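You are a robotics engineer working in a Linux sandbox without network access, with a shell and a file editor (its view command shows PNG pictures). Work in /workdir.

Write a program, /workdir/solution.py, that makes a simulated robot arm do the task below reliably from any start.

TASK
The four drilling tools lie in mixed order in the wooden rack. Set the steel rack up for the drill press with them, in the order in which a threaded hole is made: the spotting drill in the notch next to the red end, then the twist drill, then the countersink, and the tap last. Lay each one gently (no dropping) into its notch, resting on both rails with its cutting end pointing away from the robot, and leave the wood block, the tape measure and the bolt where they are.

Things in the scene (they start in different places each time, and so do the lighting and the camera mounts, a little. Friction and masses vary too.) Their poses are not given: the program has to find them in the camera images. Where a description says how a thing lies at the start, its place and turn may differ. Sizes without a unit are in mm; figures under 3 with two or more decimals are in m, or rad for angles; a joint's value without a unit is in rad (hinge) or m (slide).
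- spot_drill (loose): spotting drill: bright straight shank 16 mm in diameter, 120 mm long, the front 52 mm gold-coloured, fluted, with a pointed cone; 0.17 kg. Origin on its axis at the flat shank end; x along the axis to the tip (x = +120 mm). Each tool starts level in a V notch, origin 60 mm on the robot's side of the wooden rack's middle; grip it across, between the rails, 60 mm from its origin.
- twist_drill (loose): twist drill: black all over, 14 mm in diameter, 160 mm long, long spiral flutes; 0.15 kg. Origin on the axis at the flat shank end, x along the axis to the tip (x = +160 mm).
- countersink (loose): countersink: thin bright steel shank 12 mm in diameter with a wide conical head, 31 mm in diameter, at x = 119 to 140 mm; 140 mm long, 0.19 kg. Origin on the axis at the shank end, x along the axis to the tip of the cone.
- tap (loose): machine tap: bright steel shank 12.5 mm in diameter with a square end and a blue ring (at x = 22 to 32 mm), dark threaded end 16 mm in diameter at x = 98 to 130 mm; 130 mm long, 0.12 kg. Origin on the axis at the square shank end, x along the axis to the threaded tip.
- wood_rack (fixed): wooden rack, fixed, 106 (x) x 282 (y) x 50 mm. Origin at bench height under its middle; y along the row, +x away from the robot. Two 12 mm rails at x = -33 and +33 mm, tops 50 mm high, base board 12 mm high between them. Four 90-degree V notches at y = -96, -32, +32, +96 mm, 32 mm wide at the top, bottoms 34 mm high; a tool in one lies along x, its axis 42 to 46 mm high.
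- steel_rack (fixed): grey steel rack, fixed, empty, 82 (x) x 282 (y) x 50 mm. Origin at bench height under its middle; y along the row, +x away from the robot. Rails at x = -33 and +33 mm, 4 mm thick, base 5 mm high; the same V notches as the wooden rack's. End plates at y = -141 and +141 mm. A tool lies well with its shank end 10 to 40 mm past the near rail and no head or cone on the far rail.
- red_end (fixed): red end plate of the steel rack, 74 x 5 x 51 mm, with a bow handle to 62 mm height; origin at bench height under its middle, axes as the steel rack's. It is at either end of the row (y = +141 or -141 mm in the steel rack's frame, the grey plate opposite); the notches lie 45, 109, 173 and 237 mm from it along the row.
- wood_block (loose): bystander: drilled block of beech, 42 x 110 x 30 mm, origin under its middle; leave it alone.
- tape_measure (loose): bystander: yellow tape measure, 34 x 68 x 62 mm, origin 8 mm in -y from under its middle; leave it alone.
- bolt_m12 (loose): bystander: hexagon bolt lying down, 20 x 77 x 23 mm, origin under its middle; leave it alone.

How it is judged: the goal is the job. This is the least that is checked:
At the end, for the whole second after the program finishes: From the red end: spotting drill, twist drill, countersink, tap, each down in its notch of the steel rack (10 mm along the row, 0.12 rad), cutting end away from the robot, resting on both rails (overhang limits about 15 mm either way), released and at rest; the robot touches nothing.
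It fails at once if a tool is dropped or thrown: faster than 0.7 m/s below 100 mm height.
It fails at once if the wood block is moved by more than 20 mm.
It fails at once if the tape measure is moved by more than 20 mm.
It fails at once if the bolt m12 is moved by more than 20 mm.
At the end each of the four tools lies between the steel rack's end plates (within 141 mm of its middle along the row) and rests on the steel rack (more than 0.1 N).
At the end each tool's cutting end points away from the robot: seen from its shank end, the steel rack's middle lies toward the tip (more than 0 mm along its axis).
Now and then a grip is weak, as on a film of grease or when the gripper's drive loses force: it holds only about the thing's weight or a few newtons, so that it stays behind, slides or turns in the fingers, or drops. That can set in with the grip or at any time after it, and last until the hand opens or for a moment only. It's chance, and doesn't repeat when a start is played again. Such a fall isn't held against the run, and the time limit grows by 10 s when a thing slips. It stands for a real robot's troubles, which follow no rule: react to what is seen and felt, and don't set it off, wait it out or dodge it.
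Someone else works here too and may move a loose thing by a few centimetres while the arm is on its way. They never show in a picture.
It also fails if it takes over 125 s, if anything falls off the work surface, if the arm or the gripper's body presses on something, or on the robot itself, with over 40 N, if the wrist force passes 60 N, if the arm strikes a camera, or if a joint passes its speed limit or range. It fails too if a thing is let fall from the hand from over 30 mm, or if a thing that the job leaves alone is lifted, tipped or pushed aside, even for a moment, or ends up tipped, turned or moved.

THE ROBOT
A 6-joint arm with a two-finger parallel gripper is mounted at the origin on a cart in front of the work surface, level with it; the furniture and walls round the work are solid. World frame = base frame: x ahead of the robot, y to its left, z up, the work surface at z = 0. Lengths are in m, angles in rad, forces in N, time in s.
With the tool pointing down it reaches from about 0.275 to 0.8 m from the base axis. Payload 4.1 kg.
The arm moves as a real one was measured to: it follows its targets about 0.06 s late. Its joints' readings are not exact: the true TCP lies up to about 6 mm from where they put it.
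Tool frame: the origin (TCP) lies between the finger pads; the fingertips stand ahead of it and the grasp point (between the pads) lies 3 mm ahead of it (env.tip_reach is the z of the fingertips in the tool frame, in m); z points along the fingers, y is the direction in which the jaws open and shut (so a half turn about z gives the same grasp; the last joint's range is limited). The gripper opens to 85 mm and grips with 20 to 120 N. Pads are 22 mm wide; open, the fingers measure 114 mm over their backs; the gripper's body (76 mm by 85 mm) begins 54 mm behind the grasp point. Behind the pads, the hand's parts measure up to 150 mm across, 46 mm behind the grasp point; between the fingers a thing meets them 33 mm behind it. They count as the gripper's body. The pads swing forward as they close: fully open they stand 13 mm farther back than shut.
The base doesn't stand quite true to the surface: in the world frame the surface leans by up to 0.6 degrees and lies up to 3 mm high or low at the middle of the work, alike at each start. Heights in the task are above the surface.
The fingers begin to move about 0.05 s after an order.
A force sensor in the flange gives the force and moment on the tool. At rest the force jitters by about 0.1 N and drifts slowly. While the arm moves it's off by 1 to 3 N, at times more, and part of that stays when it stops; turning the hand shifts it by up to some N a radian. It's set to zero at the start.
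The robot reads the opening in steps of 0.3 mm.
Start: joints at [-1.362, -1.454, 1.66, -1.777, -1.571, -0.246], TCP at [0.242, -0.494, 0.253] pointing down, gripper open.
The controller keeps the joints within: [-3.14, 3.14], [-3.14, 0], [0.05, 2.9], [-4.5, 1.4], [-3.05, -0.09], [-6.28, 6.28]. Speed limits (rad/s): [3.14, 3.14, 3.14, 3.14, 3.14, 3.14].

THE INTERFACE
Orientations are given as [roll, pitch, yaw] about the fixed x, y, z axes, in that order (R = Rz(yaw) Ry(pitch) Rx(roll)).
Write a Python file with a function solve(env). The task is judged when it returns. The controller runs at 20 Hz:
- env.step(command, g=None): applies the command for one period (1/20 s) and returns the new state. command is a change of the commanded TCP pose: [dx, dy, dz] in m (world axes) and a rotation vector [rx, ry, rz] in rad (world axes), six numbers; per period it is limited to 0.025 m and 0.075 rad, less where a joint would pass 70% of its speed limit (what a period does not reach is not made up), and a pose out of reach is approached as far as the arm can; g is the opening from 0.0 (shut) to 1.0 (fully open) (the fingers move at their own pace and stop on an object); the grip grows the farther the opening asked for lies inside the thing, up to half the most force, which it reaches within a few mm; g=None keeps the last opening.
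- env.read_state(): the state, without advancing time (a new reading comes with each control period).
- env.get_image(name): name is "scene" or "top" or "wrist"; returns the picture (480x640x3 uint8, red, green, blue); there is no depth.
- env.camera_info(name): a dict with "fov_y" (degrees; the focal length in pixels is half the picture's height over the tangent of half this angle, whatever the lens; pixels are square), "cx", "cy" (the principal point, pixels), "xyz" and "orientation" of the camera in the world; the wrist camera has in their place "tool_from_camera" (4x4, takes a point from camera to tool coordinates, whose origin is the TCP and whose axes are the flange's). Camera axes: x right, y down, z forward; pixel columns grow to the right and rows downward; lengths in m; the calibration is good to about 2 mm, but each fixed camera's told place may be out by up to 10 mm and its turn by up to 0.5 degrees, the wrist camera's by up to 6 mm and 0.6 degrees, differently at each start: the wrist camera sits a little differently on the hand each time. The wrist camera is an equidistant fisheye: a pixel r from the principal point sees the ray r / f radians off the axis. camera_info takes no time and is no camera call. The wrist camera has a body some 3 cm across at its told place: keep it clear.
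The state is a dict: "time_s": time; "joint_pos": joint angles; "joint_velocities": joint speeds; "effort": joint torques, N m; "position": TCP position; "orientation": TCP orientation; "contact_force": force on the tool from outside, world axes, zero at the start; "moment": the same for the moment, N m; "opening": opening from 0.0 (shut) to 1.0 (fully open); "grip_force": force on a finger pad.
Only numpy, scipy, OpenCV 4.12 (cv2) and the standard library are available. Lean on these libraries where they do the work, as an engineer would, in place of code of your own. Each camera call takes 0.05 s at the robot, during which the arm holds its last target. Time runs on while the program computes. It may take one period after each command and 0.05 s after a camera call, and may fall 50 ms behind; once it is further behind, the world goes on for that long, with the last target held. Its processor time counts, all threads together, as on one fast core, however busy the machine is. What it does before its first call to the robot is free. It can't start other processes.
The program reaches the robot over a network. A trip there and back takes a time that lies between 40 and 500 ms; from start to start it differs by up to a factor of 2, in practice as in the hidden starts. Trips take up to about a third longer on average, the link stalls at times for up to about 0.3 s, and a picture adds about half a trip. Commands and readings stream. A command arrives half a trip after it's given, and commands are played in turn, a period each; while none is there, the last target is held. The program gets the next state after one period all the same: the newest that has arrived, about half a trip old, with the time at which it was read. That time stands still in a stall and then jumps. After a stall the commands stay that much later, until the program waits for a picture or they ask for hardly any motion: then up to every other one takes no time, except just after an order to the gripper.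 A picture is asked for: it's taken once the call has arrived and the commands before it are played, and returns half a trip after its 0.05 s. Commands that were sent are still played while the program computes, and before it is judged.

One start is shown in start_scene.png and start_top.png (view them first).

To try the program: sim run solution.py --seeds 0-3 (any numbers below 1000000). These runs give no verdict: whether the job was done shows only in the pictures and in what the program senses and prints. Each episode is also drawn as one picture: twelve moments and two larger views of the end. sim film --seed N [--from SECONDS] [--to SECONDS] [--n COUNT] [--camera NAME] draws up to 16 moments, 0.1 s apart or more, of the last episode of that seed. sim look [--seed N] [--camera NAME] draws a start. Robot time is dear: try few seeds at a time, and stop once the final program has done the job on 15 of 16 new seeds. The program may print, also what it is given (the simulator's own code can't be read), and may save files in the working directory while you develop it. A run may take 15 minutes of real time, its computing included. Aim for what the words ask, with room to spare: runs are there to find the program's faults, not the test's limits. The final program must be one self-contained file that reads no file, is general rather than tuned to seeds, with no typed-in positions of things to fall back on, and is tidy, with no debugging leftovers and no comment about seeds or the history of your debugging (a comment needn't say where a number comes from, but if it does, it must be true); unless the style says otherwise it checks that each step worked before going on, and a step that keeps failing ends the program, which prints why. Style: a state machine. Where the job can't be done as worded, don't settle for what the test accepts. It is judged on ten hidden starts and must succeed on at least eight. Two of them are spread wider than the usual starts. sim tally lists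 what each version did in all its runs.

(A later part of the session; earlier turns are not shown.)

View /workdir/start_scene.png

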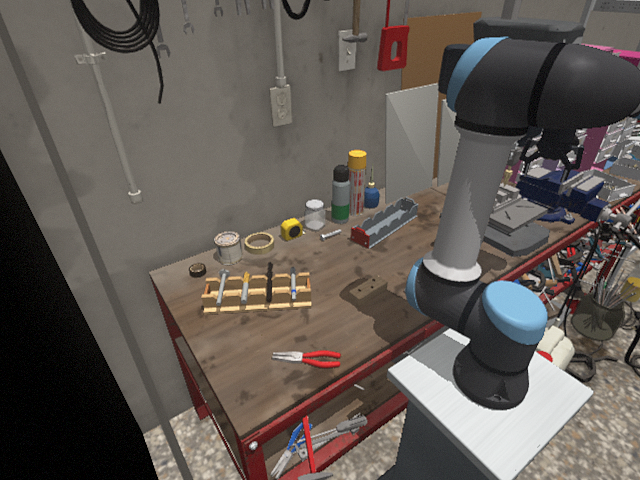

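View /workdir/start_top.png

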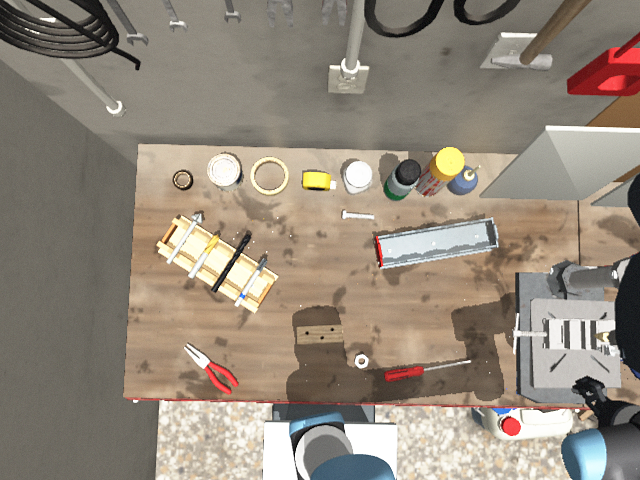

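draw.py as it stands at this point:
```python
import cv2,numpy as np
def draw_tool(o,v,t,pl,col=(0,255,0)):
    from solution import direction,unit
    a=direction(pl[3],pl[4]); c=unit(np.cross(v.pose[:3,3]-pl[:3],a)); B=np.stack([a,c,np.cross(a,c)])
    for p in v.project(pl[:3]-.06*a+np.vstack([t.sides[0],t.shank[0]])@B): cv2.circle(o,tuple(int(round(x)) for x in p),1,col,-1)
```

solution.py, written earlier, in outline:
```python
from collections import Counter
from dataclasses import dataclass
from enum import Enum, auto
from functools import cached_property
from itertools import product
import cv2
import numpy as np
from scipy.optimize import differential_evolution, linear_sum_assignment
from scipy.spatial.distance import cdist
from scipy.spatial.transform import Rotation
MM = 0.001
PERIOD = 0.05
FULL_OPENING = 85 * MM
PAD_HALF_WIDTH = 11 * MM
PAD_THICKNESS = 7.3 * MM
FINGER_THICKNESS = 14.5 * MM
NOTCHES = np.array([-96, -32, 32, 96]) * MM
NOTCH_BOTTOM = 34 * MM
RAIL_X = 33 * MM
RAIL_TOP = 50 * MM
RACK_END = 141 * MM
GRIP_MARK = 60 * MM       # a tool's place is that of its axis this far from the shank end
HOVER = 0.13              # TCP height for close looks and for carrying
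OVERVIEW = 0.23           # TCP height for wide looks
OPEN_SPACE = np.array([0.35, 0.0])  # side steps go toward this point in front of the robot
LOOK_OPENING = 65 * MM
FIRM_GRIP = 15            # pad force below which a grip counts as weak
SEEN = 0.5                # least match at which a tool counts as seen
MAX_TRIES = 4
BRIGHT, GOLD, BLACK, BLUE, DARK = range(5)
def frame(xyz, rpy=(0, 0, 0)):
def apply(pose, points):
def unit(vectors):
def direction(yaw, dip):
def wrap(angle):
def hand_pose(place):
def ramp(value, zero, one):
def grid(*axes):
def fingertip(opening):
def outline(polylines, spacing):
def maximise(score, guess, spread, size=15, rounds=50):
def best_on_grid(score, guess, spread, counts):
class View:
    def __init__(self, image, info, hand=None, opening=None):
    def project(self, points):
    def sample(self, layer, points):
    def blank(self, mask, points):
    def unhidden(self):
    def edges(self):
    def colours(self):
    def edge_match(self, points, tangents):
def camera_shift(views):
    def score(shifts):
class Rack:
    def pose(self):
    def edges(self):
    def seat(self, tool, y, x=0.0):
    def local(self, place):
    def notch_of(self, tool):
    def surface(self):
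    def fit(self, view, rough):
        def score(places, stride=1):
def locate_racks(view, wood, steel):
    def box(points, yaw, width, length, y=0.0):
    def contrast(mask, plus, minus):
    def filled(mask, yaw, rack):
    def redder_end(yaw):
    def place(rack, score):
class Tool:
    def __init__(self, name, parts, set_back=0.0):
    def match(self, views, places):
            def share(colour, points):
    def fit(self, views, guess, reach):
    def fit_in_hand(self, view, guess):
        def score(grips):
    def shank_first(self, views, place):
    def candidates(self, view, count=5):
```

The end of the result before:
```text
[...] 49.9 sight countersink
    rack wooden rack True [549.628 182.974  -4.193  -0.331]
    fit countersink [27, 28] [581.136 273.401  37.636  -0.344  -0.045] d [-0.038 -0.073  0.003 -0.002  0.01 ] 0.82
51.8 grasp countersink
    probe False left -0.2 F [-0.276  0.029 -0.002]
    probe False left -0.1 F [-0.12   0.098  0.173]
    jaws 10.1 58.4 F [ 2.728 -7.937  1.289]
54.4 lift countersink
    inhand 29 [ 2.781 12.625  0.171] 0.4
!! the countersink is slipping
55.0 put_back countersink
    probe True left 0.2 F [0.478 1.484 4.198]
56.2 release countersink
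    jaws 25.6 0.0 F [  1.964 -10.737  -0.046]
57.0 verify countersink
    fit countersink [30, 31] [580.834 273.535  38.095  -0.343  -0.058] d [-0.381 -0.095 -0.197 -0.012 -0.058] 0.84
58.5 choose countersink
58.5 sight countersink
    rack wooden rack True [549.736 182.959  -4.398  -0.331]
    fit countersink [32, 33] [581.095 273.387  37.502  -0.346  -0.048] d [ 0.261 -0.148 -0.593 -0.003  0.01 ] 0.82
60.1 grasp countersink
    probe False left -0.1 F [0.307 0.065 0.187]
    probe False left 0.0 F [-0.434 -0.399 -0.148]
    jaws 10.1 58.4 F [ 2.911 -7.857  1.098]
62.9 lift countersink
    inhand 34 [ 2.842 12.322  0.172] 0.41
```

```bash
cd /workdir; cat > show.py <<'E'
import sys,pickle
from solution import *
from draw import *
R=pickle.load(open(f'data/r{sys.argv[1]}.pkl','rb')); T={t.name:t for t in make_tools()}
out=[]
for i in map(int,sys.argv[2:]):
    im,cam,hand,op,st,t=R['views'][i]; v=View(im,cam,hand,op); o=im[...,::-1].copy()
    for n,ids,p,m,*_ in R.get('fits',[]):
        if i in ids: draw_tool(o,v,T[n],p,(0,255,0) if m>SEEN else (0,0,255))
    for n,k,g,m,*_ in R.get('ih',[]):
        if k==i:
            a=hand[:3,:3]@[-np.cos(g[2]),0,np.sin(g[2])]; draw_tool(o,v,T[n],np.array([*apply(hand,[g[0],0,g[1]]),np.arctan2(a[1],a[0]),-np.arcsin(a[2])]))
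    cv2.putText(o,f'{i} {st} {t:.1f}',(5,20),0,.6,(255,255,0),2); out.append(o)
while len(out)%3: out.append(out[0]*0)
cv2.imwrite('m.png',np.vstack([np.hstack(out[k:k+3]) for k in range(0,len(out),3)]))
E
cat > logd.py <<'E'
import sys,pickle,numpy as np
np.set_printoptions(precision=1,suppress=True,linewidth=200)
R=pickle.load(open(f'data/r{sys.argv[1]}.pkl','rb'))
for st,t,s in R['log']:
    if float(sys.argv[2])<=s['time_s']<=float(sys.argv[3]): print(st,round(s['time_s'],2),t[:3]*1000,(s['position']-t[:3])*1000,s['contact_force'],(s['moment']*1000).round(),round(s['opening']*85,1),round(s['grip_force'],1))
E
python3 show.py 93473 5 6 7 9 12 14 16 19 24; python3 logd.py 93473 8 11; python3 logd.py 93473 14 16.6
```

View /workdir/m.png

```text
grasp 8.03 [518.4  91.2 108.5] [0.  0.1 5.4] [  2.2 -10.6  -1.7] [-337.  -93.   79.] 32.1 0.0
grasp 8.08 [518.4  91.2 103.9] [-0.3  0.   6.6] [ 2.2 -9.8 -0.7] [-339.  -51.   79.] 25.0 0.0
grasp 8.13 [518.4  91.2  96.3] [-0.1 -0.  12.5] [  1.8 -10.5   0.6] [-347.  -47.   78.] 24.0 0.0
grasp 8.18 [518.4  91.2  88.2] [ 0.2 -0.  17.5] [  1.8 -10.1   2. ] [-349.  -41.   68.] 24.0 0.0
grasp 8.23 [518.4  91.2  80.6] [ 0.3 -0.  19.2] [  1.8 -10.6   2. ] [-362.  -50.   74.] 24.0 0.0
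grasp 8.28 [518.4  91.2  76.1] [ 0.2 -0.  15.9] [  2.5 -10.1  -0.1] [-339.  -50.   76.] 24.0 0.0
grasp 8.33 [518.4  91.2  74.6] [0.  0.  9.5] [  2.5 -11.9  -0.1] [-363. -107.   67.] 24.0 0.0
grasp 8.38 [518.4  91.2  74.6] [-0.2  0.   3.4] [  1.4 -10.2  -0.9] [-315.  -64.   52.] 24.0 0.0
grasp 8.43 [518.4  91.2  74.6] [-0.3 -0.   0.5] [  1.6 -10.8  -0.8] [-354.  -69.   77.] 24.0 0.0
grasp 8.48 [518.4  91.2  74.6] [-0.3  0.  -0.4] [  2.3 -10.4  -0.1] [-342.  -70.   84.] 24.0 0.0
grasp 8.53 [518.4  91.2  74.6] [-0.1 -0.  -0.3] [  2.4 -10.    0.1] [-338.  -81.   77.] 24.0 0.0
grasp 8.58 [518.4  91.2  74.6] [-0.   0.  -0.1] [  2.3 -10.   -0. ] [-339.  -75.   73.] 24.0 0.0
grasp 8.63 [518.4  91.2  74.6] [-0. -0. -0.] [  2.2 -10.4  -0.3] [-342.  -86.   74.] 24.0 0.0
grasp 8.68 [518.4  91.2  72.1] [-0.   0.   2.5] [  2.  -10.3  -0.1] [-339.  -71.   84.] 24.0 0.0
grasp 8.73 [518.4  91.2  69.6] [0.  0.  4.9] [  2.3 -10.3   0.9] [-347.  -34.   69.] 24.0 0.0
grasp 8.78 [518.4  91.2  67.1] [0.2 0.  6.2] [  3.  -10.2   0.7] [-339.  -83.   88.] 24.0 0.0
grasp 8.83 [518.4  91.2  64.6] [ 0.1 -0.   6.2] [  1.7 -10.1  -0.2] [-343.  -54.   75.] 24.0 0.0
grasp 8.88 [518.4  91.2  62.1] [ 0.  -0.   6.2] [  1.8 -10.1  -0.4] [-343.  -70.   63.] 24.0 0.0
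grasp 8.93 [518.4  91.2  59.6] [0.  0.  6.1] [  0.9 -10.5   0.3] [-354.  -56.   75.] 24.0 0.0
grasp 8.98 [518.4  91.2  57.1] [0.  0.  6.1] [  1.7 -10.9   0.8] [-350.  -60.   65.] 24.0 0.0
grasp 9.03 [518.4  91.2  54.6] [-0.   0.   6.1] [  1.8 -11.2   0.9] [-368.  -48.   75.] 24.0 0.0
grasp 9.08 [518.4  91.2  52.1] [-0.   0.   6.1] [  1.1 -10.9   0.5] [-356.  -56.   66.] 24.0 0.0
grasp 9.13 [518.4  91.2  49.6] [-0.   0.   6.1] [  2.  -10.3   0.5] [-346.  -55.   61.] 24.0 0.0
grasp 9.18 [518.4  91.2  48.6] [-0.   0.   4.6] [  2.  -10.6   0.6] [-361.  -62.   75.] 24.0 0.0
grasp 9.23 [518.4  91.2  48.6] [-0.   0.   2.1] [  1.8 -10.2  -0.4] [-348.  -70.   77.] 24.0 0.0
grasp 9.28 [518.4  91.2  48.6] [-0.1  0.   0.4] [  2.2 -10.4   0. ] [-353.  -57.   74.] 24.0 0.0
grasp 9.33 [518.4  91.2  48.6] [-0.1  0.  -0.2] [  2.3 -10.1   0.1] [-340.  -58.   69.] 24.0 0.0
grasp 9.38 [518.4  91.2  47.8] [-0.1  0.   0.6] [  2.5 -10.    0.1] [-332.  -83.   72.] 24.0 0.0
grasp 9.43 [518.4  91.2  47.1] [-0.  -0.   1.4] [  2.2 -10.4   0.5] [-342.  -64.   73.] 24.0 0.0
grasp 9.48 [518.4  91.2  46.3] [ 0.  -0.   1.8] [  2.5 -10.5   0.3] [-342.  -83.   78.] 24.0 0.0
grasp 9.53 [518.4  91.2  45.6] [0.  0.  1.9] [  2.7 -10.5  -0.2] [-347.  -84.   81.] 24.0 0.0
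grasp 9.58 [518.4  91.2  44.8] [0.  0.  1.8] [  2.  -10.5   0.2] [-352.  -56.   71.] 24.0 0.0
grasp 9.63 [518.4  91.2  44.1] [0.  0.  1.8] [  2.3 -10.5   0.2] [-356.  -54.   91.] 24.0 0.0
grasp 9.68 [518.4  91.2  43.6] [-0.  -0.   1.6] [  2.1 -11.    0.3] [-361.  -67.   86.] 24.0 0.0
grasp 9.73 [518.4  91.2  43.6] [-0.   0.   0.8] [  2.1 -10.8  -0.1] [-369.  -65.   86.] 24.0 0.0
grasp 9.78 [518.4  91.2  43.6] [-0.  -0.   0.2] [  2.  -10.9  -0.2] [-372.  -73.   64.] 24.0 0.0
grasp 9.83 [518.4  91.2  43.6] [-0.  0. -0.] [  2.1 -10.9   0.4] [-356.  -80.   85.] 24.0 0.0
grasp 9.88 [518.4  91.2  43.6] [-0. -0. -0.] [  2.2 -10.9   0.2] [-360.  -69.   86.] 24.0 0.0
grasp 9.93 [518.4  91.2  43.6] [-0. -0. -0.] [  1.9 -10.7   0.4] [-358.  -63.   89.] 24.0 0.0
grasp 9.98 [518.4  91.2  43.6] [-0.  0. -0.] [  2.1 -10.8   0.4] [-362.  -61.   81.] 21.6 0.0
grasp 10.03 [518.4  91.2  43.6] [0.2 0.3 0.1] [ 2.6 -4.8  5.6] [ 893. -216.   64.] 14.8 34.6
grasp 10.08 [518.4  91.2  43.6] [0.3 0.4 0.2] [ 3.7 -5.7  2.5] [ 759. -461.   58.] 14.2 58.3
grasp 10.13 [518.4  91.2  43.6] [0.3 0.4 0.2] [ 3.9 -6.1  2.5] [ 731. -477.   54.] 14.2 58.3
lift 10.18 [518.4  91.2  44. ] [ 0.3  0.4 -0.2] [ 3.8 -6.1  2.3] [ 718. -482.   50.] 14.2 58.3
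lift 10.23 [518.4  91.2  45.5] [ 0.3  0.4 -1.7] [ 4.  -6.   2.1] [ 732. -552.   51.] 14.2 58.3
lift 10.28 [518.4  91.2  47.9] [ 0.1  0.3 -3.9] [ 3.5 -7.8 -0.3] [ 270. -378.   50.] 14.2 58.4
lift 10.33 [518.4  91.2  51.2] [-0.1  0.1 -6.4] [  2.3 -10.4  -2.6] [-365.  -77.   85.] 14.2 58.4
lift 10.38 [518.4  91.2  53.6] [-0.2  0.  -7. ] [  1.8 -10.2  -2.8] [-344.  -74.   69.] 14.2 58.4
lift 10.43 [518.4  91.2  55.1] [-0.2  0.  -5.6] [  2.3 -10.3  -2.4] [-347.  -65.   75.] 14.2 58.4
lift 10.48 [518.4  91.2  55.6] [-0.1  0.  -3.2] [  2.4 -10.   -1.5] [-326.  -63.   67.] 14.2 58.4
lift 10.53 [518.4  91.2  55.6] [-0.   0.  -1.2] [  1.9 -10.5  -1.5] [-346.  -46.   68.] 14.2 58.4
lift 10.58 [518.4  91.2  55.6] [ 0.   0.  -0.2] [  2.  -10.4  -1.5] [-338.  -76.   71.] 14.2 58.4
lift 10.63 [518.4  91.2  55.6] [-0.  0.  0.] [  2.2 -10.5  -1.7] [-352.  -76.   77.] 14.2 58.4
carry 10.93 [518.4  91.2  56.4] [-0.1  0.  -1. ] [  2.  -10.2  -1.9] [-341.  -79.   81.] 14.2 58.4
carry 10.97 [518.4  91.2  59.1] [-0.1  0.  -3.7] [  2.2 -10.6  -2. ] [-338.  -91.   72.] 14.2 58.4
lay 14.26 [ 560.5 -103.1   70.2] [-0.   0.1  0.3] [ 3.4 -7.5 -1.5] [-234. -137.   49.] 14.2 58.4
lay 14.31 [ 560.3 -103.1   68.9] [0.2 0.1 1.6] [ 3.6 -7.4 -1.2] [-237. -130.   34.] 14.2 58.4
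lay 14.36 [ 559.9 -103.2   66.7] [0.5 0.1 3.4] [ 3.7 -7.6 -1.1] [-244. -155.   36.] 14.2 58.4
lay 14.41 [ 559.4 -103.3   64.1] [0.8 0.2 5.1] [ 4.1 -8.1 -1.2] [-265. -141.   56.] 14.2 58.4
lay 14.46 [ 559.  -103.4   61.5] [1.  0.2 6.1] [ 4.1 -8.3 -1.4] [-265. -154.   58.] 14.2 58.4
lay 14.51 [ 558.5 -103.5   58.8] [1.1 0.2 6.3] [ 4.1 -7.9 -0.6] [-270. -136.   50.] 14.2 58.4
lay 14.56 [ 558.1 -103.6   56.2] [1.  0.2 6.3] [ 3.9 -8.4 -1.9] [-259. -131.   31.] 14.2 58.4
lay 14.61 [ 557.6 -103.6   53.6] [1.  0.3 6.2] [ 4.3 -8.5 -1.5] [-274. -144.   58.] 14.2 58.4
lay 14.66 [ 557.3 -103.7   51.4] [0.9 0.2 5.8] [ 3.8 -7.9 -2.1] [-246. -153.   56.] 14.2 58.4
lay 14.71 [ 557.  -103.8   50.1] [0.7 0.2 4.5] [ 3.7 -8.  -1.8] [-266. -129.   51.] 14.2 58.4
lay 14.76 [ 557.  -103.8   49.7] [0.3 0.2 2.5] [ 4.1 -8.1 -2.3] [-265. -143.   61.] 14.2 58.4
lay 14.81 [ 557.  -103.8   49.7] [0.  0.1 0.8] [ 4.4 -7.7 -1.5] [-283. -144.   51.] 14.2 58.4
lay 14.86 [ 557.  -103.8   49.7] [-0.2  0.1 -0.1] [ 3.8 -8.3 -2.1] [-275. -145.   43.] 14.2 58.4
lay 14.91 [ 557.  -103.8   49.7] [-0.2  0.1 -0.3] [ 4.1 -8.2 -1.8] [-281. -150.   50.] 14.2 58.4
lay 14.96 [ 557.  -103.8   49.7] [-0.1  0.1 -0.2] [ 4.2 -8.  -1.5] [-272. -149.   41.] 14.2 58.4
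lay 15.01 [ 557.  -103.8   49.7] [-0.1  0.  -0.2] [ 3.9 -8.1 -1.5] [-275. -140.   38.] 14.2 58.4
lay 15.06 [ 557.  -103.8   49.3] [-0.1  0.   0.2] [ 4.1 -7.8 -1.7] [-267. -140.   47.] 14.2 58.4
lay 15.11 [ 557.  -103.8   48.9] [-0.1  0.   0.6] [ 4.2 -8.  -1.7] [-268. -132.   48.] 14.2 58.4
lay 15.16 [ 557.  -103.8   48.5] [-0.1  0.   0.8] [ 3.8 -8.2 -1.7] [-287. -151.   53.] 14.2 58.4
lay 15.21 [ 557.  -103.8   48.1] [-0.1  0.   0.9] [ 3.9 -8.4 -1.4] [-274. -137.   50.] 14.2 58.4
lay 15.26 [ 557.  -103.8   47.7] [-0.1  0.   0.8] [ 3.9 -8.3 -1.6] [-270. -144.   52.] 14.2 58.4
lay 15.31 [ 557.  -103.8   47.3] [-0.1  0.1  0.8] [ 4.  -8.4 -1.7] [-284. -159.   72.] 14.2 58.4
lay 15.36 [ 557.  -103.8   46.9] [-0.1  0.   0.8] [ 4.2 -8.5 -1.9] [-276. -160.   48.] 14.2 58.4
lay 15.41 [ 557.  -103.8   46.5] [-0.1  0.   0.8] [ 3.9 -8.5 -1.6] [-268. -141.   41.] 14.2 58.4
lay 15.46 [ 557.  -103.8   46.1] [-0.1  0.   0.8] [ 4.1 -8.  -1.6] [-277. -137.   46.] 14.2 58.4
lay 15.51 [ 557.  -103.8   45.7] [-0.1  0.   0.8] [ 3.7 -8.4 -1.8] [-279. -131.   44.] 14.2 58.4
lay 15.56 [ 557.  -103.8   45.3] [-0.1  0.   0.8] [ 3.8 -8.8 -1.8] [-272. -139.   35.] 14.2 58.4
lay 15.61 [ 557.  -103.8   44.9] [-0.1  0.   0.8] [ 4.1 -8.4 -1.8] [-276. -152.   62.] 14.2 58.4
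lay 15.66 [ 557.  -103.8   44.5] [-0.1  0.   0.8] [ 4.9 -8.2 -2.3] [-265. -163.   48.] 14.2 58.4
lay 15.71 [ 557.  -103.8   44.1] [-0.1  0.   0.8] [ 4.9 -7.7 -1.4] [-272. -170.   56.] 14.2 58.4
lay 15.76 [ 557.  -103.8   43.7] [-0.1  0.1  0.8] [ 5.  -7.8 -1.8] [-254. -175.   55.] 14.2 58.4
lay 15.81 [ 557.  -103.8   43.3] [-0.1  0.1  0.8] [ 4.2 -8.1 -1.8] [-263. -155.   48.] 14.2 58.4
lay 15.86 [ 557.  -103.8   42.9] [-0.1  0.1  0.8] [ 3.9 -7.8 -1.9] [-261. -141.   49.] 14.2 58.4
lay 15.91 [ 557.  -103.8   42.5] [-0.1  0.   0.8] [ 3.6 -6.9 -1.3] [-143. -113.   62.] 14.2 58.5
lay 15.96 [ 557.  -103.8   42.1] [-0.   0.2  0.9] [ 2.9 -4.4  2.8] [543. 129.  50.] 14.2 58.8
release 16.01 [ 557.  -103.8   42.1] [0.  0.3 0.6] [ 1.9 -2.3  6. ] [1040.  339.   49.] 14.2 59.2
release 16.06 [ 557.  -103.8   42.1] [0.1 0.4 0.4] [ 1.7 -0.8  8.2] [1483.  492.   41.] 14.2 59.5
release 16.11 [ 557.  -103.8   42.1] [0.1 0.5 0.2] [ 3.6 -8.   0.3] [-316.  -93.   43.] 16.5 0.0
release 16.16 [ 557.  -103.8   42.1] [0.  0.1 0.1] [ 3.8 -7.7 -0.1] [-277. -118.   37.] 23.3 0.0
release 16.21 [ 557.  -103.8   43.8] [ 0.   0.  -1.7] [ 3.8 -7.9 -0.2] [-269. -128.   49.] 24.0 0.0
release 16.26 [ 557.  -103.8   48.9] [-0.   0.  -6.8] [ 4.1 -7.7 -0.5] [-282. -151.   46.] 24.0 0.0
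release 16.31 [ 557.  -103.8   57.5] [ -0.1   0.1 -14.4] [ 3.8 -8.6 -1.3] [-275. -147.   43.] 24.0 0.0
release 16.36 [ 557.  -103.8   68.9] [ -0.3   0.1 -22.4] [ 4.4 -8.7 -2.4] [-269. -141.   38.] 24.0 0.0
release 16.41 [ 557.  -103.8   80.3] [ -0.4   0.1 -26.9] [ 3.8 -8.5 -1.8] [-247. -171.   48.] 24.0 0.0
release 16.46 [ 557.  -103.8   91.7] [ -0.3   0.1 -28.3] [ 3.3 -8.7 -0.4] [-273. -122.   56.] 24.0 0.0
release 16.51 [ 557.  -103.8  103.2] [ -0.1   0.  -28.1] [ 4.5 -7.3  0.1] [-259. -157.   58.] 24.0 0.0
release 16.56 [ 557.  -103.8  114.6] [ -0.   -0.  -27.9] [ 3.3 -8.7 -0.7] [-264. -141.   39.] 24.0 0.0
```

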